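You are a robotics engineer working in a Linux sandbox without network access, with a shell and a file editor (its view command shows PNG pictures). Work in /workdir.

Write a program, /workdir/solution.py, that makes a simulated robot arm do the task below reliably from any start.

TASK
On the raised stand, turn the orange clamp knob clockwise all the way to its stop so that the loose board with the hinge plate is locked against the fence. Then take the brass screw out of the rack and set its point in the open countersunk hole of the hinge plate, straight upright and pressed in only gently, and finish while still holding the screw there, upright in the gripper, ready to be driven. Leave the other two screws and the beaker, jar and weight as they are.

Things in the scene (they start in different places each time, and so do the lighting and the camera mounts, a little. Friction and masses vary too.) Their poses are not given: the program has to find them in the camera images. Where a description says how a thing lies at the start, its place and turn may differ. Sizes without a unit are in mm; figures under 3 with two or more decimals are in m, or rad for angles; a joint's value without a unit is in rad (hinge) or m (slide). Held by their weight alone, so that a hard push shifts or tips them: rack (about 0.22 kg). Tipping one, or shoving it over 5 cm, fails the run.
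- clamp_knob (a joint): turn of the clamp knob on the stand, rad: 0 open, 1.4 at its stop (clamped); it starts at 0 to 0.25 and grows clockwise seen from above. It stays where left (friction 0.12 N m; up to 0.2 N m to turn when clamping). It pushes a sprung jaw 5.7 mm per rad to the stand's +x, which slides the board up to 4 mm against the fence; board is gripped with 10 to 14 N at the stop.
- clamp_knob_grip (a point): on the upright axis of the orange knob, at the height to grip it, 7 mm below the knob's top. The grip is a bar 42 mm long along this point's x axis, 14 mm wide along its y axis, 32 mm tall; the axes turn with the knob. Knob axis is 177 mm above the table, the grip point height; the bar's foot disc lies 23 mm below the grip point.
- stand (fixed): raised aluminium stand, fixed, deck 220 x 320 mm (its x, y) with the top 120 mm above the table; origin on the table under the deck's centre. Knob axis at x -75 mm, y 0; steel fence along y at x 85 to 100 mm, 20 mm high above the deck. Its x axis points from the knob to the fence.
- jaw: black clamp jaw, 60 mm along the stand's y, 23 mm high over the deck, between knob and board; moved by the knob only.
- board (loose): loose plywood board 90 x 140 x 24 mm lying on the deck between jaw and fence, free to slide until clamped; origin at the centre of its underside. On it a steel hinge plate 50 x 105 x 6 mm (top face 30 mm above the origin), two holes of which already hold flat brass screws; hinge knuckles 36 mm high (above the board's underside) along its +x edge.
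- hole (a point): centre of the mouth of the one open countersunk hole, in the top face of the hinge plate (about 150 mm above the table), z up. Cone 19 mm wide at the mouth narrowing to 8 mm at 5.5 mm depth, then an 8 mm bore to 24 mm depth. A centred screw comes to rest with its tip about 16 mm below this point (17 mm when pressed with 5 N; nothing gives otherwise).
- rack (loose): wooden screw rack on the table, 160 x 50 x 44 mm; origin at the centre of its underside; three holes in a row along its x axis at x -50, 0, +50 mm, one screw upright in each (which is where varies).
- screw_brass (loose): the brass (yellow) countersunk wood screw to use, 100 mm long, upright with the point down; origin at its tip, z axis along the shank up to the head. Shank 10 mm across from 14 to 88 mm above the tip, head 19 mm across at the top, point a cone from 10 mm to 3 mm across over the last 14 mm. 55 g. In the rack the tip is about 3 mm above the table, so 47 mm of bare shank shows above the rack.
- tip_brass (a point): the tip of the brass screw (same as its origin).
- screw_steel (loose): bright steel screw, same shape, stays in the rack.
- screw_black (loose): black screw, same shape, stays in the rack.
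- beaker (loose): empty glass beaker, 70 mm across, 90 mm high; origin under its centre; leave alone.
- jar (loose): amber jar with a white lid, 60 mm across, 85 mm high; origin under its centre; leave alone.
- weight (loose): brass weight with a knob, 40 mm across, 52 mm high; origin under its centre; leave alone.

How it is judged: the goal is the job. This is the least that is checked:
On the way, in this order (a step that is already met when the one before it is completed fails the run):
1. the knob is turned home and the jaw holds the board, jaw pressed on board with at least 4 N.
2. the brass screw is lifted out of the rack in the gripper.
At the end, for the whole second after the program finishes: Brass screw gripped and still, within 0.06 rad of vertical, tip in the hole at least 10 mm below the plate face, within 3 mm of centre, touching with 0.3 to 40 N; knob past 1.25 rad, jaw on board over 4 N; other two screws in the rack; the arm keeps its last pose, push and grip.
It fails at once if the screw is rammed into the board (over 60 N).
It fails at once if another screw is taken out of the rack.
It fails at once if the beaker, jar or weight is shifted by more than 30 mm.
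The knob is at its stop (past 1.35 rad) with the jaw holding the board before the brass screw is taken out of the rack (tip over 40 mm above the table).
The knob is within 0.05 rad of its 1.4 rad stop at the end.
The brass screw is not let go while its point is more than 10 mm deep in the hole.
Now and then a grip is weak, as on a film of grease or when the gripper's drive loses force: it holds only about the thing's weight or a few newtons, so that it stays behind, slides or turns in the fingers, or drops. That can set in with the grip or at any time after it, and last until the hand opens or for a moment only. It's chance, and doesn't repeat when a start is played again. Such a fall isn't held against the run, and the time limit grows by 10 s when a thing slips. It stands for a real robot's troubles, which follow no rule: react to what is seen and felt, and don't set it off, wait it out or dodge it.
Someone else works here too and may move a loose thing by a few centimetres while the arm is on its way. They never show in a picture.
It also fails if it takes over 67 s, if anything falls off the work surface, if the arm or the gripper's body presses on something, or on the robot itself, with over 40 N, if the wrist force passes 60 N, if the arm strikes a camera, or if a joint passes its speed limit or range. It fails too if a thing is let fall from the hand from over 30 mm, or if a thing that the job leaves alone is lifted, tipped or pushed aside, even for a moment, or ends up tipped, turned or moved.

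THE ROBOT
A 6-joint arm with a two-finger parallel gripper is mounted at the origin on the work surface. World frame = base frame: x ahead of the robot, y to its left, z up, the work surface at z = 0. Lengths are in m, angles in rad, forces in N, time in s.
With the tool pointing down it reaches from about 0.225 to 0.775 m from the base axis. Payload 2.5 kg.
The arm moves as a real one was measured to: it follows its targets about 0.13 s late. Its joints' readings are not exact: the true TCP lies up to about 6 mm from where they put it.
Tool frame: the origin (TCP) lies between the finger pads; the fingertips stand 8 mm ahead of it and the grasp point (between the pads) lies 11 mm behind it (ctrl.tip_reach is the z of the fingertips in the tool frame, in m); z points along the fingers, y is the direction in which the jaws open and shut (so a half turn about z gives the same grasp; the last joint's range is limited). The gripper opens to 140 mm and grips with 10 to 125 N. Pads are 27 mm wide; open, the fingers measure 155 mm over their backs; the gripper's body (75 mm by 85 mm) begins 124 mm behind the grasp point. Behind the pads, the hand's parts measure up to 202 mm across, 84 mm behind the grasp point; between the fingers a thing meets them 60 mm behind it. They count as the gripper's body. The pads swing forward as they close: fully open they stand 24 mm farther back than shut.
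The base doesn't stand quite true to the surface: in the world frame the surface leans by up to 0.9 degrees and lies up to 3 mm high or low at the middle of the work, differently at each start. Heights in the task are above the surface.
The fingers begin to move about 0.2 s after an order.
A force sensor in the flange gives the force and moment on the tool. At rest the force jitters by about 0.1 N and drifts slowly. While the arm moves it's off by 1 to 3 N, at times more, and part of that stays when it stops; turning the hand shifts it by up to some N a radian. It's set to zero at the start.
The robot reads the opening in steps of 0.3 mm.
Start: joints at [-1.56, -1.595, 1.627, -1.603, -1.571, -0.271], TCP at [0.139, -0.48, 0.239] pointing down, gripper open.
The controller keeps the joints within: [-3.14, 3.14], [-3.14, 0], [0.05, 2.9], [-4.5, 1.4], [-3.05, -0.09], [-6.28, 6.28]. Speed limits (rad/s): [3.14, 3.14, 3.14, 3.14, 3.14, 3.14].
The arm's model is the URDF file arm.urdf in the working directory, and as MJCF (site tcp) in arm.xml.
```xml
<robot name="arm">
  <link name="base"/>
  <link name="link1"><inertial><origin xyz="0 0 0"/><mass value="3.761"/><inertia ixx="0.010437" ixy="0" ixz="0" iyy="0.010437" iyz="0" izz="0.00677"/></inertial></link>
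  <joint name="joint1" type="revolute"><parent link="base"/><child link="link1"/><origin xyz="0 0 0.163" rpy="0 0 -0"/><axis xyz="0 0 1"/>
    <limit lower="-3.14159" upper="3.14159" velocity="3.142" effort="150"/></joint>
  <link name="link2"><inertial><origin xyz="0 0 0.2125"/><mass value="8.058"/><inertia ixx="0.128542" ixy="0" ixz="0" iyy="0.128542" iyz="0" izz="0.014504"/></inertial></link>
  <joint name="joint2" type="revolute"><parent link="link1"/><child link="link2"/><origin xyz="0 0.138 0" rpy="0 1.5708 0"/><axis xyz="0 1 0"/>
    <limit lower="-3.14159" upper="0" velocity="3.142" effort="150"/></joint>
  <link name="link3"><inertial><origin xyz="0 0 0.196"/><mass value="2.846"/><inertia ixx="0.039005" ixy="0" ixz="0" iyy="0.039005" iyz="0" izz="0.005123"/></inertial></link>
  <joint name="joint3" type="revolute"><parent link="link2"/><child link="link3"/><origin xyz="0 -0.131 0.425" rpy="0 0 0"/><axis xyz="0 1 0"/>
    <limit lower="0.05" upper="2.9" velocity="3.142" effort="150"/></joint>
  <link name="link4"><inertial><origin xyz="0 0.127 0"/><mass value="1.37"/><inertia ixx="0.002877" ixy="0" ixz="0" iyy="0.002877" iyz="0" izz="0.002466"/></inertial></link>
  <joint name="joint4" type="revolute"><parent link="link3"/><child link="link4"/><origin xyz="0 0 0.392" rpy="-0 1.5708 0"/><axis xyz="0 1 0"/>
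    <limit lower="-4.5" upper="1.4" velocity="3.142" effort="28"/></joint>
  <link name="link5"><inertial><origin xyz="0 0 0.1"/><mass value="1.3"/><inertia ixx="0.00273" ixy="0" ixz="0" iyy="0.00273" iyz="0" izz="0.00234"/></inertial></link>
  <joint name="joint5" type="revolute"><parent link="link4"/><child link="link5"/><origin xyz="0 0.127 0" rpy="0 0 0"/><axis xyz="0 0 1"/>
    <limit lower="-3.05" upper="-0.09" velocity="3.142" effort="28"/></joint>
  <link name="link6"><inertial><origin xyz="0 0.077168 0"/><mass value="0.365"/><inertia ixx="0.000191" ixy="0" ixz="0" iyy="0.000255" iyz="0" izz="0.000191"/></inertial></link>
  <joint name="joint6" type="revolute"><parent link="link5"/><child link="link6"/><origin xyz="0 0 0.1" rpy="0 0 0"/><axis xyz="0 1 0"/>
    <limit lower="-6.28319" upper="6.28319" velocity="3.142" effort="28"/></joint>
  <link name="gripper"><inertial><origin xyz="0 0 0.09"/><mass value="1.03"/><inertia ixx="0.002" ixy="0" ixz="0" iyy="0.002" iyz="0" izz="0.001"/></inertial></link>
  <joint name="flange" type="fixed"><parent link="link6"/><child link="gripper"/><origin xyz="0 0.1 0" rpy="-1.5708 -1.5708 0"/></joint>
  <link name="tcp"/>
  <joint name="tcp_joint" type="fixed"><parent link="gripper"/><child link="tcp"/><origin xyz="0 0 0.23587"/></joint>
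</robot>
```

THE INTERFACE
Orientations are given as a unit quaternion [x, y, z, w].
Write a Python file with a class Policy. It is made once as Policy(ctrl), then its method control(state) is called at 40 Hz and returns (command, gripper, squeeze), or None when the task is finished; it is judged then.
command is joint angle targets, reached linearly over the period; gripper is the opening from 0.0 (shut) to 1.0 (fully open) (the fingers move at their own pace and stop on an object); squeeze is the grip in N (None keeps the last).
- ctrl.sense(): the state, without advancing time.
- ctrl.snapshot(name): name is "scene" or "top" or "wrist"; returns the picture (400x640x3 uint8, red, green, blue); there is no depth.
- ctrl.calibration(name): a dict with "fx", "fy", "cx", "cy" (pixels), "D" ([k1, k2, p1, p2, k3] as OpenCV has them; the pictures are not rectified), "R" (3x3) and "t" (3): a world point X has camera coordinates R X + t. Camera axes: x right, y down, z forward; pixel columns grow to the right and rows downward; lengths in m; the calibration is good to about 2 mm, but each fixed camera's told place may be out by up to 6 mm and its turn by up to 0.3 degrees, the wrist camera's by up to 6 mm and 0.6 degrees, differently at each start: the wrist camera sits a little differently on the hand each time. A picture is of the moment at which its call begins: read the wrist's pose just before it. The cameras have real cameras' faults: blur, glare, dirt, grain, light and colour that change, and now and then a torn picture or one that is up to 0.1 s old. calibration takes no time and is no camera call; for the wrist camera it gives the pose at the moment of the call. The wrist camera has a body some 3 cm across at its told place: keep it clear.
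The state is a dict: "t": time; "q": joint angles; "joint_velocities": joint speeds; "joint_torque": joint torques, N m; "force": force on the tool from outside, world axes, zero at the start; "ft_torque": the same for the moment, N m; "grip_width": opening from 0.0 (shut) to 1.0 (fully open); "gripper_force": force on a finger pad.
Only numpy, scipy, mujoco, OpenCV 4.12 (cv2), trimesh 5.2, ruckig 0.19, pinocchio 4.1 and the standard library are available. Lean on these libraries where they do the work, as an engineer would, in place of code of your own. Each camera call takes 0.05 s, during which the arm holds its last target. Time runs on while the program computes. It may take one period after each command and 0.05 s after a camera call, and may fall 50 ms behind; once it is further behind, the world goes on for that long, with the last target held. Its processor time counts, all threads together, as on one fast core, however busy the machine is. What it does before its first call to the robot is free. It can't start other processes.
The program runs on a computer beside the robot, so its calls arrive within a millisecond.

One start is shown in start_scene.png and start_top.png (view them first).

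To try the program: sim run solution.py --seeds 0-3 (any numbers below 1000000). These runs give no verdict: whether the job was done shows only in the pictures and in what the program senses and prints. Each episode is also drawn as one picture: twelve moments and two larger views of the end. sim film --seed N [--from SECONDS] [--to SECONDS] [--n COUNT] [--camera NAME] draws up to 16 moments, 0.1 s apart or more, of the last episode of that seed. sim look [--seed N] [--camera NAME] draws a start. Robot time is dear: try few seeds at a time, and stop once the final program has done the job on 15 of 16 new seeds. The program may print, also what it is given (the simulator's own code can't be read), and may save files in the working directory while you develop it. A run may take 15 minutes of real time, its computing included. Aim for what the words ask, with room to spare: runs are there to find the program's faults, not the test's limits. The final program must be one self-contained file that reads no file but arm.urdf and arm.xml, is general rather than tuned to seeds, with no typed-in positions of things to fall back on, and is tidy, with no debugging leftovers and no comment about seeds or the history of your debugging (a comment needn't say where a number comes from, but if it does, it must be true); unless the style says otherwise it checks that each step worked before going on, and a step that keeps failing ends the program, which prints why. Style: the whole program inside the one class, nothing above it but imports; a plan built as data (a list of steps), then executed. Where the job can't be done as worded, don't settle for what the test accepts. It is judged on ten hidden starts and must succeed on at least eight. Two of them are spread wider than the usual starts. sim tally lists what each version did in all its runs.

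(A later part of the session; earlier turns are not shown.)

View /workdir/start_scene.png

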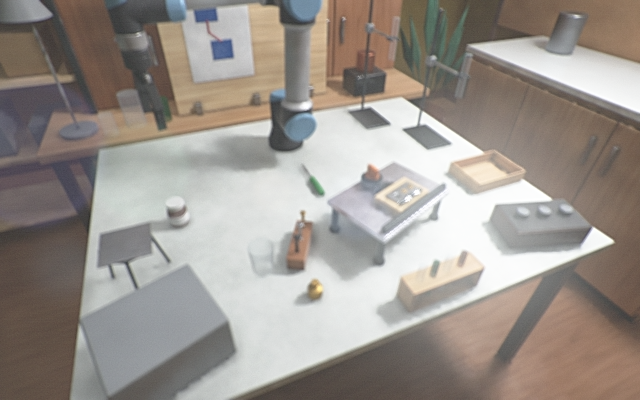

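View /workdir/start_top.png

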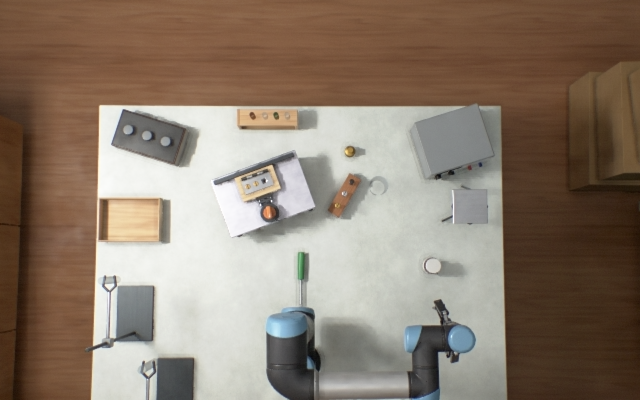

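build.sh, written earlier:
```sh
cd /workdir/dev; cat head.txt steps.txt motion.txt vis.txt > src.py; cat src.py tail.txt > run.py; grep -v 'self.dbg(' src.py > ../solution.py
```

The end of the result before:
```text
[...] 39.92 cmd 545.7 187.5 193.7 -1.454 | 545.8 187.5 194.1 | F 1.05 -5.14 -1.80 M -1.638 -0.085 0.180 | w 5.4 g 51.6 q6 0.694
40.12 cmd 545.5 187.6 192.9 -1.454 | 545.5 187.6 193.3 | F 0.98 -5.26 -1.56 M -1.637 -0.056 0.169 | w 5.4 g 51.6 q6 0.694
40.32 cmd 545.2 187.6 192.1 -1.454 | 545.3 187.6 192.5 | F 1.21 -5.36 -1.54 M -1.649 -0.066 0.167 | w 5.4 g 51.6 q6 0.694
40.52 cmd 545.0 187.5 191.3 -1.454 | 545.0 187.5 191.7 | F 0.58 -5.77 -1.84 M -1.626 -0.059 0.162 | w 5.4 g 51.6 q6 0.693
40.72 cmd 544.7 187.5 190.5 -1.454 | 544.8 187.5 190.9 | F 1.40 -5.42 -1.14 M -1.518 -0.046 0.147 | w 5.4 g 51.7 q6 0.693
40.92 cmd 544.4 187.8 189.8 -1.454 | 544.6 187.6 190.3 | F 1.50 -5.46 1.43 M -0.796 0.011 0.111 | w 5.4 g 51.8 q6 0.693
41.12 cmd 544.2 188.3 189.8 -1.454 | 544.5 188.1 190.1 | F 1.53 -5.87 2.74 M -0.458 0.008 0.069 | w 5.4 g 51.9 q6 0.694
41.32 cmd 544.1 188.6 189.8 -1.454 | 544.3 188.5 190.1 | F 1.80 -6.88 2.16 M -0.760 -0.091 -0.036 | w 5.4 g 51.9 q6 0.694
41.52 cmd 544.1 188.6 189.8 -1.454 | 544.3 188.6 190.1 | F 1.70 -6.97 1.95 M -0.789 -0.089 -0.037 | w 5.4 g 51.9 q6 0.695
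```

```bash
cd /workdir; cat > dev/ed.py <<'E'
def sub(s,a,b):
    assert s.count(a)==1,(s.count(a),a);return s.replace(a,b)
def between(s,a,b,new):
    i=s.index(a);j=s.index(b,i+1) if b else len(s);return s[:i]+new+s[j:]
N=('head','steps','motion','vis')
def rd():return [open(f'dev/{n}.txt').read() for n in N]
def wr(*a):
    for n,t in zip(N,a):open(f'dev/{n}.txt','w').write(t)
E
PYTHONPATH=dev python - <<'E'
from ed import *
h,s,m,v=rd()
h=sub(h,"    FLANGE_TO_TCP = 0.236\n","    WRIST_TO_TCP = 0.336    # the sensed moment is taken about the last joint\n")
h=sub(h,"    DECK_Z = 0.120\n","    DECK_Z = 0.120\n    DECK_HALF = (0.110, 0.160)\n    BOARD_HALF = (0.045, 0.070)\n    RACK_HALF = (0.080, 0.025)\n")
s=s.replace("FLANGE_TO_TCP","WRIST_TO_TCP")
s=sub(s,"        self.slot = None            # x, along the rack, of the brass screw's hole\n","        self.gripped_once = False\n")
s=sub(s,"if self.slot is None:","if not self.gripped_once:")
s=between(s,"        along = self.turn(","        yield from self.close_on(\"the screw's head\"","        self.gripped_once = True\n")
s=sub(s,"(self.lift_screw, 3, self.locate_screw)","(self.lift_screw, 3, self.carry_screw)")
s=sub(s,"            (self.check_screw, 2, self.carry_screw),\n","            (self.check_upright, 2, self.carry_screw),\n            (self.check_push, 2, self.carry_screw),\n")
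s=between(s,"    def grip_fallen_screw(","        yield from self.move(np.r_[pose[:2], self.pose[2], pose[3:]])",'''    def grip_fallen_screw(self):
        """Feel for the surface with the fingertips, then grip the shank just above it."""
        self.opening = 0.032
        pose, corner = self.fallen_screw_grasp()
''')
s=sub(s,"pose[2] + 0.035, speed=0.15, guard=8.0)\n        yield from self.move(pose, speed=0.04, guard=5.0)","pose[2] + 0.05, speed=0.12, guard=6.0)\n        yield from self.move_to_height(pose[2] + 0.017, speed=0.04, guard=5.0)")
s=sub(s,"pose[2] - 0.032:","pose[2] - 0.015:")
s=sub(s,"        self.held = (ends - self.pose[:3]) @ rotation\n",'''        self.held = (ends - self.pose[:3]) @ self.orientation(pose)

    def fallen_screw_grasp(self):
        """A free hand pose on the lying screw, and the offset from the TCP to the pads' lowest edge.

        The hand leans towards the head, so it still points downwards once the screw is stood up.
        """
        yaw = self.nearest(self.screw[3], self.home[3], 2 * np.pi)
        for tilt, along in product((-0.45, -0.28, -0.7), (-0.016, -0.024, -0.006, 0.004)):
            pose = np.r_[self.point_on(self.screw, along, 0.0, -0.007), yaw, tilt]
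            corner = self.orientation(pose) @ [-self.PAD_HALF_WIDTH, 0.0, self.ctrl.tip_reach]
            pose[:3] -= corner
            if self.hand_is_clear(pose) and self.inverse(np.r_[pose[:2], self.CARRY_Z, pose[3:]]) is not None:
                return pose, corner
        raise self.Failed("the screw lies where the hand cannot get at it")

    def hand_is_clear(self, pose):
        """Whether the nearly shut hand can come down to `pose` past the stand and the rack."""
        back = np.linspace(-self.ctrl.tip_reach, 0.4, 60)
        half_x = np.interp(back, [0.05, 0.06, 0.125, 0.135, 0.236, 0.25], [0.014, 0.02, 0.02, 0.04, 0.04, 0.06])
        half_y = np.interp(back, [0.05, 0.095, 0.135], [0.024, 0.05, 0.065])
        points = np.vstack([np.c_[a * half_x, b * half_y, -back] for a, b in product((-1, 0, 1), repeat=2)])
        points = points @ self.orientation(pose).T + pose[:3]
        obstacles = [(self.deck(), self.DECK_HALF, 0.0),
                     (np.r_[self.point_on(self.deck(), 0.0925, 0.0, 0.0), self.board[3]], (0.008, 0.16), 0.02),
                     (self.board, self.BOARD_HALF, 0.006),
                     (self.knob, (0.028, 0.028), 0.0),
                     (self.rack, self.RACK_HALF, 0.0),
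                     (self.rack, (0.062, 0.012), self.RACK_HEAD_Z - self.RACK_Z)]
        return not any(np.any(self.lies_over(points, top, half) & (points[:, 2] < top[2] + extra + 0.004))
                       for top, half, extra in obstacles if top[2] + extra > self.screw[2])
''')
s=sub(s,"start[2] + 0.02, speed=0.1, guard=8.0)","start[2] + 0.02, speed=0.1)")
s=sub(s,"None if self.fallen else self.grip_screw","self.locate_screw if self.fallen else self.grip_screw")
s=between(s,"    def seat_screw(",None,'''    def seat_screw(self):
        """Stand the screw upright over the hole and lower its point into the bore."""
        axis = self.held[1] - self.held[0]
        tilt = np.arctan2(axis[0], axis[2])
        pose = np.r_[self.hole() + [0.0, 0.0, 0.012 if self.fallen else 0.007], self.pose[3],
                     tilt if abs(tilt) > 0.025 else 0.0]
        pose[:3] -= self.orientation(pose) @ self.held[1]
        if self.fallen:
            yield from self.move(np.r_[pose[:2], self.pose[2], pose[3:]])
        yield from self.move(pose, speed=0.1, guard=8.0)
        if self.fallen:     # the arm errs differently with the hand tilted, so aim sideways afresh
            board = yield from self.measure(lambda view: self.see_board(view, free=[0, 1]))
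            if board is not None:
                side = self.turn(pose[3])[:, 1]
                yield from self.move(pose + np.r_[side * (side @ (board - self.board)[:3]), 0.0, 0.0])
        yield from self.wait(0.4)
        self.unloaded = self.wrench()
        yield from self.press(self.SEAT_DEPTH + (0.014 if self.fallen else 0.007), give=0.003)
        self.dbg('seat', self.tip_depth(), self.tip_force(), self.pose - pose, tilt, self.width(), self.state['gripper_force'])
        if self.tip_depth() < self.SEAT_DEPTH - 0.007:
            raise self.Failed("the point did not enter the bore")

    def check_upright(self):
        """See that the head stands straight over the hole, shifting it there if it does not."""
        for last in (False, False, True):
            offset = None if self.fallen else (yield from self.measure(self.see_head_over_hole))
            self.dbg('final', offset, self.tip_force())
            if offset is None:
                print("The seated screw's head is not in sight; its lean is not checked by eye.")
                return
            if offset[2] > self.SCREW_LENGTH - 0.010:
                raise self.Failed("the screw stands too high")
            lean = np.linalg.norm(offset[:2]) / offset[2]
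            if lean < (0.04 if last else 0.025):
                print(f"Screw seated {1000 * (self.SCREW_LENGTH - offset[2]):.0f} mm deep, leaning {lean:.3f} rad.")
                return
            if last:
                raise self.Failed(f"the screw leans by {lean:.3f} rad")
            yield from self.move(self.pose - np.r_[0.7 * offset[:2], 0.0, 0.0, 0.0], speed=0.01)

    def check_push(self):
        """Feel that the push stays. A sliding screw is not lifted again: it might be left behind."""
        yield from self.press(self.tip_depth() + 0.003, give=0.0)
        if self.tip_force()[2] < self.PRESS / 2 or self.grip_is_slack():
            print("The grip is weak: squeezing harder.")
            yield from self.set_fingers(0.0, 2 * self.SCREW_SQUEEZE)
            yield from self.press(self.tip_depth() + 0.003, give=0.0)
        push = self.tip_force()[2]
        if push > 3 * self.PRESS:
            raise self.Failed(f"the screw is pressed too hard, with {push:.1f} N")
        state = "firm" if push > self.PRESS / 2 and not self.grip_is_slack() else "still weak"
        print(f"Holding the screw in the hole with a push of {push:.1f} N; the grip is {state}.")

    def press(self, deepest, give):
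        """Go down until the push is gentle and steady, yielding sideways at `give` m/s per N."""
        steady = 0
        for _ in range(round(8.0 / self.PERIOD)):
            force, depth = self.tip_force(), self.tip_depth()
            steady = steady + 1 if abs(force[2] - self.PRESS) < 1.0 else 0
            if steady > 12 or depth > deepest:
                break
            level = np.clip(give * force[:2], -0.008, 0.008)
            if force[2] < 1.5 and depth < self.SEAT_DEPTH - 0.005:
                down = 0.012
            else:
                down = np.interp(force[2] - self.PRESS, [-2.5, -1.0, 0.0, 8.0], [0.004, 0.001, 0.0, -0.004])
            yield from self.step_to(self.pose + self.PERIOD * np.r_[level, -down, 0.0, 0.0])
        yield from self.wait(0.2)

    def tip_depth(self):
        position, rotation = self.forward(self.state["q"])
        return (self.hole() - position - rotation @ self.held[1])[2]

    def tip_force(self):
        """Force on the screw's point. Its level part comes from the moment, which is steadier."""
        load = self.wrench(3) - self.unloaded
        lever = self.orientation(self.pose) @ (self.held[1] + [0.0, 0.0, self.WRIST_TO_TCP])
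        level = (np.array([load[4], -load[3]]) + lever[:2] * load[2]) / lever[2]
        return np.r_[level, load[2]]

''')
s=sub(s,"self.width() < 0.003:","self.width() < 0.001:")
s=sub(s,"0.004, 0.013, self.SCREW_SQUEEZE","0.003, 0.013, self.SCREW_SQUEEZE")
s=sub(s,"2 * self.SCREW_SQUEEZE","1.6 * self.SCREW_SQUEEZE")
s=sub(s,'''self.check_clamp)

    # ---''','''self.check_clamp)
        print(f"Clamped: the knob stands at {angle:.2f} rad.")

    # ---''')
h=sub(h,"from types","from itertools import product\nfrom types")
m=sub(m,"    def inverse(self, pose):\n",'    def inverse(self, pose):\n        """Joint angles for a hand pose, near the present ones, or None if there are none."""\n')
m=sub(m,"for _ in range(20):\n            position","low, high = self.model.jnt_range.T\n        for _ in range(30):\n            position")
m=sub(m,"            low, high = self.model.jnt_range.T\n            if abs","            if abs")
m=sub(m,'''            joints += np.linalg.lstsq(jacobian, error, rcond=1e-3)[0]
        raise self.Failed("the place is out of reach")''','''            change = np.linalg.lstsq(jacobian, error, rcond=1e-3)[0]
            joints += change / max(1.0, abs(change).max() / 0.3)
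        return None''')
m=sub(m,"        self.pose = np.array(pose)\n",'        if goal is None:\n            raise self.Failed("the place is out of reach")\n        self.pose = np.array(pose)\n')
v=sub(v,'''        grey = pixels[np.ptp(pixels, axis=1) < 0.3 * pixels.max(1)]
        grey = grey[grey.max(1) < 250]
''','''        level = pixels.max(1)
        grey = pixels[(np.ptp(pixels, axis=1) < 0.33 * level) & (level > 0.7 * np.median(level)) & (level < 250)]
''')
v=sub(v,"def see_board(self, view):","def see_board(self, view, free=(0, 1, 2, 3)):")
v=sub(v,"rough, self.WARM, [0, 1, 2, 3])","rough, self.WARM, list(free))")
v=sub(v,"        pose, share = self.fit_outline(view, outline, rough, self.RED, [0, 1, 2, 3])\n","        in_full_view = self.pose[2] > self.TRAVEL_Z - 0.02      # lower down, the fingers hide a part\n        pose, share = self.fit_outline(view, outline, rough, self.RED, [0, 1, 2, 3] if in_full_view else [0, 1, 3])\n")
v=sub(v,"score > 0.5 and share > 0.5 and abs(pose[2] - self.RACK_Z)","score > 0.5 and share > (0.5 if in_full_view else 0.3) and abs(pose[2] - self.RACK_Z)")
v=between(v,"        deck = np.r_[self.point_on","        levels =","")
v=between(v,"        def over(","        found = []\n        for on_deck","")
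v=between(v,"            free = ((over","                    & (np.linalg","""            free = ((self.lies_over(grid, self.deck(), self.DECK_HALF) == on_deck)
                    & ~self.lies_over(grid, self.board, np.add(self.BOARD_HALF, 0.01))
                    & ~self.lies_over(grid, self.rack, np.add(self.RACK_HALF, 0.01))
""")
v=v.replace("0.045, 0.070","*self.BOARD_HALF").replace("0.080, 0.025","*self.RACK_HALF")
v=sub(v,"    def point_on(",'''    # ------------------------------------------------------------------ geometry

    def hole(self):
        return self.point_on(self.board, 0.0, self.HOLE_Y, 0.0)

    def deck(self):
        """(x, y, z, yaw) of the centre of the deck's top."""
        knob = np.r_[self.knob[:3], self.board[3]]
        return np.r_[self.point_on(knob, 0.075, 0.0, self.DECK_Z - self.KNOB_TOP_Z), knob[3]]

    def lies_over(self, points, pose, half_size):
        local = (points - pose[:3]) @ self.turn(pose[3])
        return self.in_box(local[..., 0], local[..., 1], *half_size) > 0

    def point_on(''')
wr(h,s,m,v)
E
sh dev/build.sh
cat > dev/t7.py <<'E'
from lib import *
# replay saved wrist pictures through the current vision code; print weakest scores
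import collections
for f in files():
    L,P,lines=load(f);S=[(float(l.split()[0]),l.split()[2]) for l in lines if '>>' in l];R=collections.defaultdict(list)
    def d(*a):
        if a[0] in('board','rack'):R[a[0]+('' if v.pose[2]>.24 else '_lo')].append((a[2],a[4]))
        if a[0]=='knob':R['knob'].append((a[4],a[2]))
        if a[0]=='head':R['hf' if len(a)==3 else 'hd'].append((a[2],) if len(a)==3 else max(a[1].reshape(-1,2).tolist()))
        if a[0]=='heldhead':R['hh'].append((a[2],))
        if a[0]=='held':R['tip'].append((a[3],))
    v.dbg=d
    for c in P:
        if c['name']!='wrist':continue
        st=[n for t,n in S if t<c['time']-.02][-1];w=view(c)
        if st in('locate_stand','check_clamp'):v.see_stand(w)
        if st=='grip_knob':v.see_knob(w,v.board)
        if st in('locate_screw','grip_screw') and c['time']<min([t for t,n in S if n=='lift_screw']+[99]):v.see_racked_screw(w)
        if st in('carry_screw','check_upright','check_screw'):
            v.see_board(w)
            if abs(v.held[1,0])<.02:(v.see_held_screw if st[1]=='a' else v.see_held_head)(w)
    print(f[6:15],*[k+' '+'/'.join('%.2f'%x for x in np.min(R[k],0)) for k in sorted(R)])
E
python dev/t7.py; cat dev/run.py dev/drop.txt | sed 's/% 1) \* 0.6/% 1) * 0.9/' > dev/drop.py; sim run dev/drop.py --seeds 19-20 > out.txt; grep -vE ' (knob|rack|head|heldhead) \[|>>' out.txt | awk '!/ board \[/ || $1>30'
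```

```bash
cd /workdir; sim run dev/run.py --seeds 28-33 > out2.txt; grep -vE ' (board|knob|rack|head|heldhead|bench) \[|>>' out2.txt
```

```text
218868577 board 0.67/0.58 board_lo 0.69/0.76 hd 0.10/0.70 hf 0.72 hh 0.84 knob 0.87/0.81 rack 0.86/1.00 rack_lo 0.83/0.82 tip 0.95
218868827 board 0.61/0.59 board_lo 0.67/0.77 hd 0.24/0.82 hf 0.84 hh 0.82 knob 0.90/0.86 rack 0.88/1.00 rack_lo 0.84/0.73 tip 0.95
218881243 board 0.58/0.66 board_lo 0.64/0.73 hd 0.20/0.78 hf 0.72 hh 0.95 knob 0.89/0.66 rack 0.87/1.00 rack_lo 0.81/0.79 tip 0.95
218884901 board 0.65/0.58 board_lo 0.68/0.71 hd 0.10/0.68 hf 0.84 hh 0.63 knob 0.89/0.83 rack 0.87/1.00 rack_lo 0.75/0.72 tip 0.96
219429156 board 0.65/0.78 hd 0.21/0.76 hf 0.47 knob 0.86/0.77 rack 0.90/1.00 rack_lo 0.64/0.68
219444785 board 0.80/0.89 hd 0.25/0.80 hf 0.72 knob 0.92/0.81 rack 0.90/1.00 rack_lo 0.81/0.72
219516621 board 0.86/0.84 hd 0.21/0.77 hf 0.62 knob 0.90/0.72 rack 0.89/1.00 rack_lo 0.82/0.71
219516734 board 0.84/0.83 hd 0.23/0.81 hf 0.56 knob 0.91/0.72 rack 0.88/0.61 rack_lo 0.83/0.43
seed 19: ran (46.96 s, 1.81 s of it while the program computed)
  peaks (forces smoothed over 0.04 s; joint_speed as a share of its limit): {'wrist_N': 20.07, 'joint_speed': 0.77}
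  printed:
    0.00 bench [0.398 0.204 0.15  0.   ] [ 0.5    0.168  0.15  -0.589] [ 0.548 -0.234  0.044  0.   ] [0.1839 0.683 ] 0.921
    5.46 mount [-0.0008  0.0023  0.    ]
    7.84 grip 0.0125 30.9226
    9.79 stop 1.4356 [ 1.9599  0.2694  0.533   0.2288 -0.0157  0.5264] 0.0125 32.3454
    11.99 clamp 1.41 0.1158 0.0163
    Clamped: the knob stands at 1.41 rad.
    17.72 grip 0.016 47.9885
    19.62 inject at 20.449
    21.1 s, carry_screw: the screw fell out of the fingers
    23.99 bench [0.392 0.204 0.15  0.   ] [ 0.506   0.168   0.15   -0.3927] [ 0.548 -0.234  0.044  0.   ] [0.184  0.7147] 0.9219
    23.99 fallen [0.3146 0.3373 0.     2.6704 0.8292] [0.3506 0.0413 0.1258 2.6704 0.3198]
    27.06 lying [0.3221 0.3253 0.     5.8269] 0.962
    27.13 lying [0.3221 0.3253 0.     5.8269] 0.9619
    32.98 touch -0.0019 -0.007
    33.73 grip 0.0054 51.8777
    36.66 board [ 0.5061  0.1604  0.1488 -0.4526] 0.9021 [ 0.5063  0.1596  0.1502 -0.4551] 0.9638
    36.73 board [ 0.5061  0.1604  0.1488 -0.4526] 0.9022 [ 0.5063  0.1596  0.1503 -0.4546] 0.9593
    39.46 board [ 0.5013  0.1446  0.1503 -0.4549] 0.4682 [ 0.4979  0.141   0.1503 -0.4549] 0.3665
    39.53 board [ 0.5013  0.1446  0.1503 -0.4549] 0.4737 [ 0.4978  0.1408  0.1503 -0.4549] 0.3846
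    39.61 board [ 0.5013  0.1446  0.1503 -0.4549] 0.4711 [ 0.5028  0.1517  0.1503 -0.4549] 0.3484
    45.16 seat 0.0217 [0.0018 0.0229 3.9021] [-0.0037  0.0008 -0.0339  0.      0.    ] 1.0678 0.0054 51.8268
    45.16 final None [0.0018 0.0229 3.9021]
    The seated screw's head is not in sight; its lean is not checked by eye.
    Holding the screw in the hole with a push of 4.0 N; the grip is firm.
    data/e220085073.pkl
seed 20: ran (43.13 s, 1.9 s of it while the program computed)
  peaks (forces smoothed over 0.04 s; joint_speed as a share of its limit): {'wrist_N': 11.17, 'joint_speed': 0.72}
  printed:
    0.00 bench [ 0.536 -0.006  0.15   0.   ] [ 0.65   -0.018   0.15    0.1963] [ 0.464  -0.288   0.044   2.7489] [0.2092 0.7429] 0.9407
    5.15 mount [-0.0001 -0.0006  0.    ]
    7.54 grip 0.0122 31.2295
    9.39 stop 1.4416 [ 3.9639  4.9671  0.99   -0.5141  0.1653  0.6061] 0.0122 31.8818
    11.54 clamp 1.4 0.1153 -0.0349
    Clamped: the knob stands at 1.40 rad.
    16.99 grip 0.0157 48.5537
    18.79 inject at 19.3753
    20.0 s, carry_screw: the screw fell out of the fingers
    23.19 bench [ 0.53  -0.006  0.15   0.   ] [ 0.656  -0.018   0.15    0.1963] [ 0.464  -0.288   0.044   2.7489] [0.22   0.6703] 0.9405
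    23.19 fallen [0.6853 0.3614 0.0045 0.6283 0.3562] [ 0.5933 -0.1146  0.1276  0.6283  0.7278]
    25.12 lying [ 0.5903 -0.1116  0.1276  3.8699] 0.9374
    25.20 lying [ 0.5903 -0.1116  0.1276  3.8699] 0.9368
    30.77 touch 0.117 0.1206
    31.52 grip 0.0054 51.6857
    33.95 board [ 0.6619 -0.0072  0.1506  0.2581] 0.6887 [ 0.6614 -0.0081  0.1511  0.2573] 0.9683
    34.02 board [ 0.6619 -0.0072  0.1506  0.2581] 0.6912 [ 0.6614 -0.0081  0.1512  0.2571] 0.9231
    36.75 board [ 0.6564 -0.0431  0.1512  0.1372] 0.3184 [ 0.6626 -0.0444  0.1512  0.1372] 0.2262
    36.83 board [ 0.6564 -0.0456  0.1512  0.1372] 0.3176 [ 0.6597 -0.0466  0.1512  0.1372] 0.2262
    36.90 board [ 0.6564 -0.0431  0.1512  0.1372] 0.3207 [ 0.6628 -0.0443  0.1512  0.1372] 0.2262
    41.33 seat 0.0176 [ 0.0283 -0.2342  4.3346] [-0.0049  0.0009 -0.03    0.     -0.    ] 1.0678 0.0054 52.6707
    41.33 final None [ 0.0283 -0.2342  4.3346]
    The seated screw's head is not in sight; its lean is not checked by eye.
    Holding the screw in the hole with a push of 4.1 N; the grip is firm.
    data/e220062302.pkl
seed 19 drawn, picture: /workdir/pics/film_14_19.png
seed 20 drawn, picture: /workdir/pics/film_14_20.png
2 run
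```

```text
seed 28: ran (42.55 s, 0.35 s of it while the program computed)
  peaks (forces smoothed over 0.04 s; joint_speed as a share of its limit): {'wrist_N': 4.63, 'joint_speed': 0.59}
  printed:
    4.08 mount [-0.0052  0.0012  0.    ]
    6.40 grip 0.0125 30.9421
    8.28 stop 1.4426 [-2.226  -2.1031  1.2192 -0.0609  0.3978  0.5394] 0.0125 32.7073
    10.5 s, check_clamp: board and knob not seen after the turn
    11.45 clamp 1.41 0.1153 -0.0141
    Clamped: the knob stands at 1.41 rad.
    16.77 grip 0.016 48.455
    20.4 s, carry_screw: the screw was not seen in the fingers
    26.70 seat 0.0177 [-0.137   0.0317  4.4686] [-0.0018 -0.0021 -0.0253  0.      0.    ] 0.0 0.016 48.9091
    27.07 final [ 0.0031 -0.0006  0.0932] [-0.1402  0.0319  4.4331]
    27.1 s, check_upright: the screw stands too high
    33.77 seat 0.0176 [-0.1631  0.0626  4.1387] [-0.0019 -0.0021 -0.025   0.      0.    ] 0.0 0.016 48.8471
    34.15 final [ 0.0029 -0.0005  0.093 ] [-0.1427  0.0333  4.0122]
    34.1 s, check_upright: the screw stands too high
    40.83 seat 0.0175 [-0.134   0.0514  4.2186] [-0.0018 -0.0021 -0.0249  0.      0.    ] 0.0 0.016 48.826
    41.20 final [ 0.0029 -0.0005  0.093 ] [-0.1357  0.0503  4.4188]
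    41.2 s, check_upright: the screw stands too high
    Stopping: check_upright failed 3 times.
    data/e220447439.pkl
seed 29: ran (28.72 s, 0.23 s of it while the program computed)
  peaks (forces smoothed over 0.04 s; joint_speed as a share of its limit): {'wrist_N': 4.43, 'joint_speed': 0.58}
  printed:
    4.01 mount [ 0.0023 -0.0011  0.    ]
    6.38 grip 0.0122 31.8533
    8.43 stop 1.4456 [ 8.7339 -5.0696 -0.2676 -0.6844  0.1243  0.522 ] 0.0122 32.1721
    10.60 clamp 1.4 0.1152 -0.0395
    Clamped: the knob stands at 1.40 rad.
    16.40 grip 0.0157 48.5537
    20.1 s, carry_screw: the screw was not seen in the fingers
    21.07 held [-0.     -0.     -0.0307] [ 0.0134 -0.0038  0.9999] 0.9364
    21.15 held [-0.     -0.     -0.0306] [ 0.0134 -0.0038  0.9999] 0.9541
    26.43 seat 0.017 [-0.0784 -0.0891  3.4482] [-0.0002  0.0003 -0.0244  0.      0.    ] 0.0134 0.017 21.7426
    26.88 final [-0.001  -0.0008  0.0857] [-0.0723 -0.079   3.3331]
    Screw seated 14 mm deep, leaning 0.015 rad.
    Holding the screw in the hole with a push of 3.0 N; the grip is firm.
    data/e220355022.pkl
seed 30: ran (26.59 s, 0.49 s of it while the program computed)
  peaks (forces smoothed over 0.04 s; joint_speed as a share of its limit): {'wrist_N': 6.86, 'joint_speed': 0.57}
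  printed:
    4.12 mount [ 0.0005 -0.0003  0.    ]
    6.47 grip 0.0125 30.6446
    8.54 stop 1.4406 [ 1.5931  3.9302 -1.3092  0.0363 -0.5983  0.5196] 0.0125 31.4165
    10.74 clamp 1.4 0.1155 0.0282
    Clamped: the knob stands at 1.40 rad.
    16.32 grip 0.016 48.434
    19.89 held [-0.     0.    -0.033] [ 0.0021 -0.0067  1.    ] 0.9581
    19.97 held [ 0.      0.     -0.0329] [ 0.0021 -0.0067  1.    ] 0.9596
    24.37 seat 0.0124 [ 0.0255 -0.0679  3.8713] [-0.0002  0.001  -0.0197  0.      0.    ] 0.0021 0.016 48.7845
    24.74 final [0.0008 0.     0.0883] [ 0.0386 -0.0795  3.7816]
    Screw seated 12 mm deep, leaning 0.009 rad.
    Holding the screw in the hole with a push of 4.3 N; the grip is firm.
    data/e220330177.pkl
seed 31: ran (26.52 s, 0.47 s of it while the program computed)
  peaks (forces smoothed over 0.04 s; joint_speed as a share of its limit): {'wrist_N': 7.94, 'joint_speed': 0.66}
  printed:
    3.87 mount [-0.004 -0.007  0.   ]
    6.36 grip 0.0122 31.2749
    8.41 stop 1.4376 [ 0.8517 -3.3655  1.762  -0.4931  0.8517  0.5655] 0.0122 32.907
    10.69 clamp 1.42 0.1155 -0.0377
    Clamped: the knob stands at 1.42 rad.
    16.02 grip 0.0157 47.6929
    19.42 held [-0.     -0.     -0.0289] [-0.0098 -0.0121  0.9999] 0.9535
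    19.49 held [-0.     -0.     -0.0289] [-0.0098 -0.0121  0.9999] 0.9551
    24.29 seat 0.0165 [ 0.0092 -0.017   4.626 ] [ 0.0009  0.002  -0.024   0.      0.    ] -0.0098 0.0157 48.3698
    24.67 final [ 0.0005 -0.0004  0.0825] [ 0.0239 -0.0016  4.6283]
    Screw seated 18 mm deep, leaning 0.008 rad.
    Holding the screw in the hole with a push of 4.2 N; the grip is firm.
    data/e220305441.pkl
seed 32: ran (25.62 s, 0.28 s of it while the program computed)
  peaks (forces smoothed over 0.04 s; joint_speed as a share of its limit): {'wrist_N': 4.87, 'joint_speed': 0.64}
  printed:
    4.10 mount [-0.0014  0.0008  0.    ]
    6.42 grip 0.0122 31.6408
    8.32 stop 1.4316 [-6.2186 -2.2383  1.3202 -0.3278  0.912   0.5666] 0.0122 32.4312
    10.50 clamp 1.41 0.1157 0.0368
    Clamped: the knob stands at 1.41 rad.
    16.05 grip 0.0157 48.559
    19.32 held [ 0.     0.    -0.032] [-0.0075 -0.0064  1.    ] 0.9475
    19.40 held [-0.      0.     -0.0319] [-0.0075 -0.0064  1.    ] 0.9479
    23.40 seat 0.0131 [0.0295 0.0825 4.5652] [ 0.0001  0.001  -0.0207  0.      0.    ] -0.0075 0.0157 48.9717
    23.77 final [0.0005 0.     0.0852] [0.0157 0.0714 4.4399]
    Screw seated 15 mm deep, leaning 0.006 rad.
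    Holding the screw in the hole with a push of 4.1 N; the grip is firm.
    data/e220487294.pkl
seed 33: ran (26.98 s, 0.18 s of it while the program computed)
  peaks (forces smoothed over 0.04 s; joint_speed as a share of its limit): {'wrist_N': 4.15, 'joint_speed': 0.67}
  printed:
    4.16 mount [-0.0068 -0.0006  0.    ]
    6.48 grip 0.0125 31.0889
    8.41 stop 1.4306 [ 2.082   1.1532  0.8203 -0.3246 -0.0158  0.5008] 0.0125 31.8506
    10.61 clamp 1.4 0.1147 -0.012
    Clamped: the knob stands at 1.40 rad.
    16.48 grip 0.016 48.4308
    20.18 held [-0.     -0.     -0.0316] [0.009 0.004 1.   ] 0.9658
    20.26 held [-0.     -0.     -0.0316] [0.009 0.004 1.   ] 0.9663
    24.76 seat 0.0149 [-0.0276  0.0108  4.3408] [ 0.0004  0.0007 -0.0223  0.      0.    ] 0.009 0.016 48.9164
    25.13 final [-0.0003  0.0013  0.0847] [-0.0165  0.0055  4.3837]
    Screw seated 15 mm deep, leaning 0.015 rad.
    Holding the screw in the hole with a push of 4.1 N; the grip is firm.
    data/e220539636.pkl
seed 28 drawn, picture: /workdir/pics/film_20_28.png
seed 29 drawn, picture: /workdir/pics/film_20_29.png
seed 30 drawn, picture: /workdir/pics/film_20_30.png
seed 31 drawn, picture: /workdir/pics/film_20_31.png
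seed 32 drawn, picture: /workdir/pics/film_20_32.png
seed 33 drawn, picture: /workdir/pics/film_20_33.png
6 run
```

```bash
cd /workdir; sed -n '/^seed 28: /,/^seed 29:/p' out2.txt | awk '($1>10 && $1<11.5)||($1>17&&$1<27.2)'; sed -n '/^seed 29: /,/^seed 30:/p' out2.txt | awk '($1>17&&$1<21.2)'; python dev/log.py data/e220355022.pkl 20 28 10; cat > dev/t5.py <<'E'
from lib import *
I=[]
for f,ts in (('220447439',(16.1,17.5,20.3,21.3,27)),('220355022',(15.7,17.1,20,21.1,26.8)),('220330177',(15.7,17,19.9,20.3,24.7))):
    L,P,_=load(f'data/e{f}.pkl')
    for t in ts:I.append(cv2.resize(norm(min(P,key=lambda c:abs(c['time']-t))['img'][190:290,277:357]),None,fx=4,fy=4,interpolation=cv2.INTER_CUBIC))
L,P,_=load(f'data/e220447439.pkl')
for t in (10.4,20.3):i=min(P,key=lambda c:abs(c['time']-t))['img'];I+=[i[:,:320],i[:,320:]]
mont(I,5)
E
python dev/t5.py
```

View /workdir/m.png

```text
    10.38 board [ 0.6464  0.0673  0.1499 -0.039 ] 0.8972 [ 0.6481  0.0668  0.1488 -0.036 ] 0.9955
    10.38 knob [ 0.533   0.0853  0.1828 -1.436 ] 0.4688 [ 0.5 -0.5] 0.882 angle 1.4
    10.45 board [ 0.6464  0.0673  0.1499 -0.039 ] 0.8969 [ 0.6481  0.0668  0.1488 -0.0366] 0.9955
    10.45 knob [ 0.533   0.0853  0.1828 -1.4366] 0.5 [ 0.5 -0.5] 0.8839 angle 1.4
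    10.53 board [ 0.6464  0.0673  0.1499 -0.039 ] 0.8972 [ 0.6481  0.0668  0.1488 -0.036 ] 0.9864
    10.53 knob [ 0.533   0.0853  0.1828 -1.436 ] 0.5 [ 0.5 -0.5] 0.8805 angle 1.4
    10.5 s, check_clamp: board and knob not seen after the turn
    10.53 >> check_clamp
    11.25 board [ 0.6464  0.0673  0.1499 -0.039 ] 0.8608 [ 0.6485  0.0669  0.149  -0.0364] 0.9864
    11.25 knob [ 0.5335  0.0854  0.183  -1.4364] 0.4375 [ 0.5 -0.5] 0.9186 angle 1.4
    11.32 board [ 0.6464  0.0673  0.1499 -0.039 ] 0.8612 [ 0.6485  0.0669  0.149  -0.0367] 0.9864
    11.32 knob [ 0.534   0.0852  0.183  -1.4367] 0.5781 [0. 0.] 0.9139 angle 1.4
    11.45 board [ 0.6464  0.0673  0.1499 -0.039 ] 0.8604 [ 0.6485  0.0669  0.149  -0.0366] 0.9774
    11.45 knob [ 0.5337  0.0853  0.183  -1.4566] 0.5469 [0. 0.] 0.9075 angle 1.42
    11.45 clamp 1.41 0.1153 -0.0141
    11.45 >> locate_screw
    17.48 head [0.1023 0.7047]
    17.48 heldhead [ 0.     -0.0031 -0.0352] 0.4211
    17.55 head [0.0975 0.7003]
    17.55 heldhead [ 0.     -0.0009 -0.03  ] 0.4474
    17.62 head [0.101 0.699]
    17.62 heldhead [-0.     -0.0029 -0.0355] 0.4737
    18.68 >> carry_screw
    20.23 head [-0.0005  0.3352]
    20.30 head [-0.0012  0.3235]
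    20.38 head [-0.005   0.3229]
    20.4 s, carry_screw: the screw was not seen in the fingers
    20.38 >> carry_screw
    21.35 head [0.0116 0.4607]
    21.43 head [0.0094 0.4306]
    21.50 head [0.0089 0.4406]
    21.85 board [ 0.6485  0.0619  0.149  -0.0366] 0.5679 [ 0.6438  0.0641  0.1479 -0.0412] 0.4751
    21.93 board [ 0.6485  0.0619  0.149  -0.0366] 0.5679 [ 0.6437  0.0642  0.1478 -0.0417] 0.4706
    22.00 board [ 0.6485  0.0619  0.149  -0.0366] 0.5673 [ 0.6438  0.0642  0.1477 -0.041 ] 0.4751
    22.00 >> seat_screw
    26.70 seat 0.0177 [-0.137   0.0317  4.4686] [-0.0018 -0.0021 -0.0253  0.      0.    ] 0.0 0.016 48.9091
    26.70 >> check_upright
    27.00 head [0.0443 0.6007]
    27.00 heldhead [-0.      0.0004 -0.0377] 0.7632
    27.00 board [ 0.646   0.0644  0.149  -0.0366] 0.5997 [ 0.6439  0.0654  0.1467 -0.041 ] 0.6335
    27.07 head [0.0436 0.5644]
    27.07 heldhead [ 0.      0.0002 -0.0376] 0.7368
    27.07 board [ 0.646   0.0644  0.149  -0.0366] 0.6005 [ 0.644   0.0653  0.1466 -0.0406] 0.6471
    27.07 final [ 0.0031 -0.0006  0.0932] [-0.1402  0.0319  4.4331]
    27.1 s, check_upright: the screw stands too high
    27.07 >> carry_screw
    17.10 head [0.2534 0.7039]
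    17.10 heldhead [ 0.      0.0004 -0.0311] 0.5526
    17.18 head [0.2375 0.661 ]
    17.18 heldhead [ 0.      0.0004 -0.0313] 0.5789
    18.20 >> carry_screw
    19.95 head [0.1425 0.3652]
    20.02 head [0.1052 0.4096]
    20.10 head [0.0876 0.3577]
    20.1 s, carry_screw: the screw was not seen in the fingers
    20.10 >> carry_screw
    21.07 head [0.1352 0.4825]
    21.07 heldhead [-0.     -0.0003 -0.0307] 0.9474
    21.07 held [-0.     -0.     -0.0307] [ 0.0134 -0.0038  0.9999] 0.9364
    21.15 head [0.1405 0.5047]
    21.15 heldhead [-0.     -0.0002 -0.0306] 0.7895
    21.15 held [-0.     -0.     -0.0306] [ 0.0134 -0.0038  0.9999] 0.9541
20.02 cmd 704.3 69.0 280.0 0.023 | 704.2 69.0 279.9 | F -9.66 1.79 -0.60 M -0.043 -0.081 0.058 | w 17.0 g 21.7 q6 -0.116
20.38 cmd 704.1 67.7 280.0 -0.048 | 704.2 68.7 279.9 | F -9.16 2.18 -0.45 M -0.004 -0.097 0.060 | w 17.0 g 21.7 q6 -0.100
20.62 cmd 703.6 64.0 280.0 -0.256 | 703.8 65.6 279.9 | F -7.23 3.65 -1.57 M -0.055 -0.058 0.031 | w 17.0 g 21.7 q6 0.073
20.88 cmd 703.6 63.7 280.0 -0.277 | 703.6 63.7 280.0 | F -7.25 2.89 -0.55 M -0.026 -0.065 0.022 | w 17.0 g 21.7 q6 0.171
21.23 cmd 703.6 63.7 280.0 -0.277 | 703.6 63.7 279.9 | F -7.08 2.81 -0.52 M -0.030 -0.068 0.041 | w 17.0 g 21.7 q6 0.176
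21.48 cmd 703.6 63.7 280.0 -0.277 | 703.6 63.7 279.9 | F -7.01 2.81 -0.49 M -0.053 -0.071 0.037 | w 17.0 g 21.7 q6 0.176
21.82 cmd 699.6 63.9 270.0 -0.277 | 702.8 63.7 277.8 | F -6.78 3.13 0.84 M -0.026 -0.115 0.033 | w 17.0 g 21.7 q6 0.176
22.07 cmd 689.5 64.5 245.0 -0.277 | 694.3 64.2 256.5 | F -7.17 3.34 -0.77 M -0.033 -0.053 0.037 | w 17.0 g 21.7 q6 0.176
22.32 cmd 680.6 65.1 222.9 -0.277 | 684.3 64.9 231.8 | F -6.88 2.85 -0.99 M -0.018 -0.056 0.023 | w 17.0 g 21.7 q6 0.175
22.57 cmd 680.3 65.1 222.0 -0.277 | 680.3 65.1 222.2 | F -7.54 2.62 -0.34 M -0.041 -0.064 0.028 | w 17.0 g 21.7 q6 0.175
22.82 cmd 680.3 65.1 222.0 -0.277 | 680.2 65.1 222.0 | F -7.28 2.88 -0.27 M -0.047 -0.071 0.010 | w 17.0 g 21.7 q6 0.175
23.07 cmd 680.3 65.1 219.0 -0.277 | 680.3 65.1 220.4 | F -7.11 3.00 -0.10 M -0.050 -0.073 0.035 | w 17.0 g 21.7 q6 0.175
23.32 cmd 680.3 65.1 216.0 -0.277 | 680.3 65.1 217.4 | F -7.43 2.83 -0.14 M -0.029 -0.082 0.029 | w 17.0 g 21.7 q6 0.175
23.57 cmd 680.3 65.2 213.0 -0.277 | 680.2 65.2 214.4 | F -7.31 2.76 -0.62 M -0.035 -0.063 0.024 | w 17.0 g 21.7 q6 0.175
23.82 cmd 680.3 65.2 210.0 -0.277 | 680.2 65.2 211.4 | F -7.14 2.68 -0.36 M -0.045 -0.068 0.014 | w 17.0 g 21.7 q6 0.175
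24.07 cmd 680.3 65.2 207.0 -0.277 | 680.3 65.2 208.4 | F -7.22 2.56 -0.16 M -0.040 -0.092 0.037 | w 17.0 g 21.7 q6 0.175
24.32 cmd 680.3 65.2 204.0 -0.277 | 680.3 65.3 205.4 | F -7.00 3.44 -0.13 M 0.007 -0.098 0.038 | w 17.0 g 21.7 q6 0.175
24.57 cmd 680.3 65.3 201.6 -0.277 | 680.2 65.3 202.4 | F -7.08 2.76 -0.41 M 0.005 -0.082 0.021 | w 17.0 g 21.7 q6 0.175
24.82 cmd 680.3 65.4 200.6 -0.277 | 680.3 65.4 201.1 | F -7.17 2.36 0.27 M -0.008 -0.055 0.019 | w 17.0 g 21.7 q6 0.175
25.07 cmd 680.3 65.5 199.7 -0.277 | 680.4 65.4 200.3 | F -7.24 2.48 2.44 M -0.057 -0.044 0.034 | w 17.0 g 21.9 q6 0.175
25.32 cmd 680.2 65.4 199.2 -0.277 | 680.4 65.4 199.7 | F -7.13 2.80 2.30 M -0.041 -0.053 0.039 | w 17.0 g 22.1 q6 0.175
25.57 cmd 680.2 65.4 198.6 -0.277 | 680.3 65.4 199.1 | F -7.26 2.67 2.37 M -0.055 -0.074 0.039 | w 17.0 g 21.7 q6 0.175
25.82 cmd 680.1 65.4 198.0 -0.277 | 680.3 65.4 198.5 | F -7.08 2.68 2.73 M -0.061 -0.055 0.037 | w 17.0 g 21.8 q6 0.175
26.07 cmd 680.1 65.4 197.8 -0.277 | 680.3 65.4 198.2 | F -7.03 2.63 3.30 M -0.042 -0.040 0.045 | w 17.0 g 21.8 q6 0.175
26.32 cmd 680.1 65.4 197.7 -0.277 | 680.2 65.3 198.0 | F -7.06 2.73 3.03 M -0.082 -0.050 0.030 | w 17.0 g 21.8 q6 0.175
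26.57 cmd 680.1 65.4 197.7 -0.277 | 680.2 65.4 198.0 | F -7.08 2.47 3.13 M -0.071 -0.043 0.040 | w 17.0 g 21.7 q6 0.175
26.98 cmd 680.1 65.4 197.7 -0.277 | 680.2 65.4 198.0 | F -7.13 2.70 3.23 M -0.087 -0.036 0.030 | w 17.0 g 21.7 q6 0.175
27.23 cmd 680.1 65.4 197.5 -0.277 | 680.2 65.3 197.9 | F -6.89 2.46 3.26 M -0.076 -0.057 0.034 | w 17.0 g 21.7 q6 0.175
```

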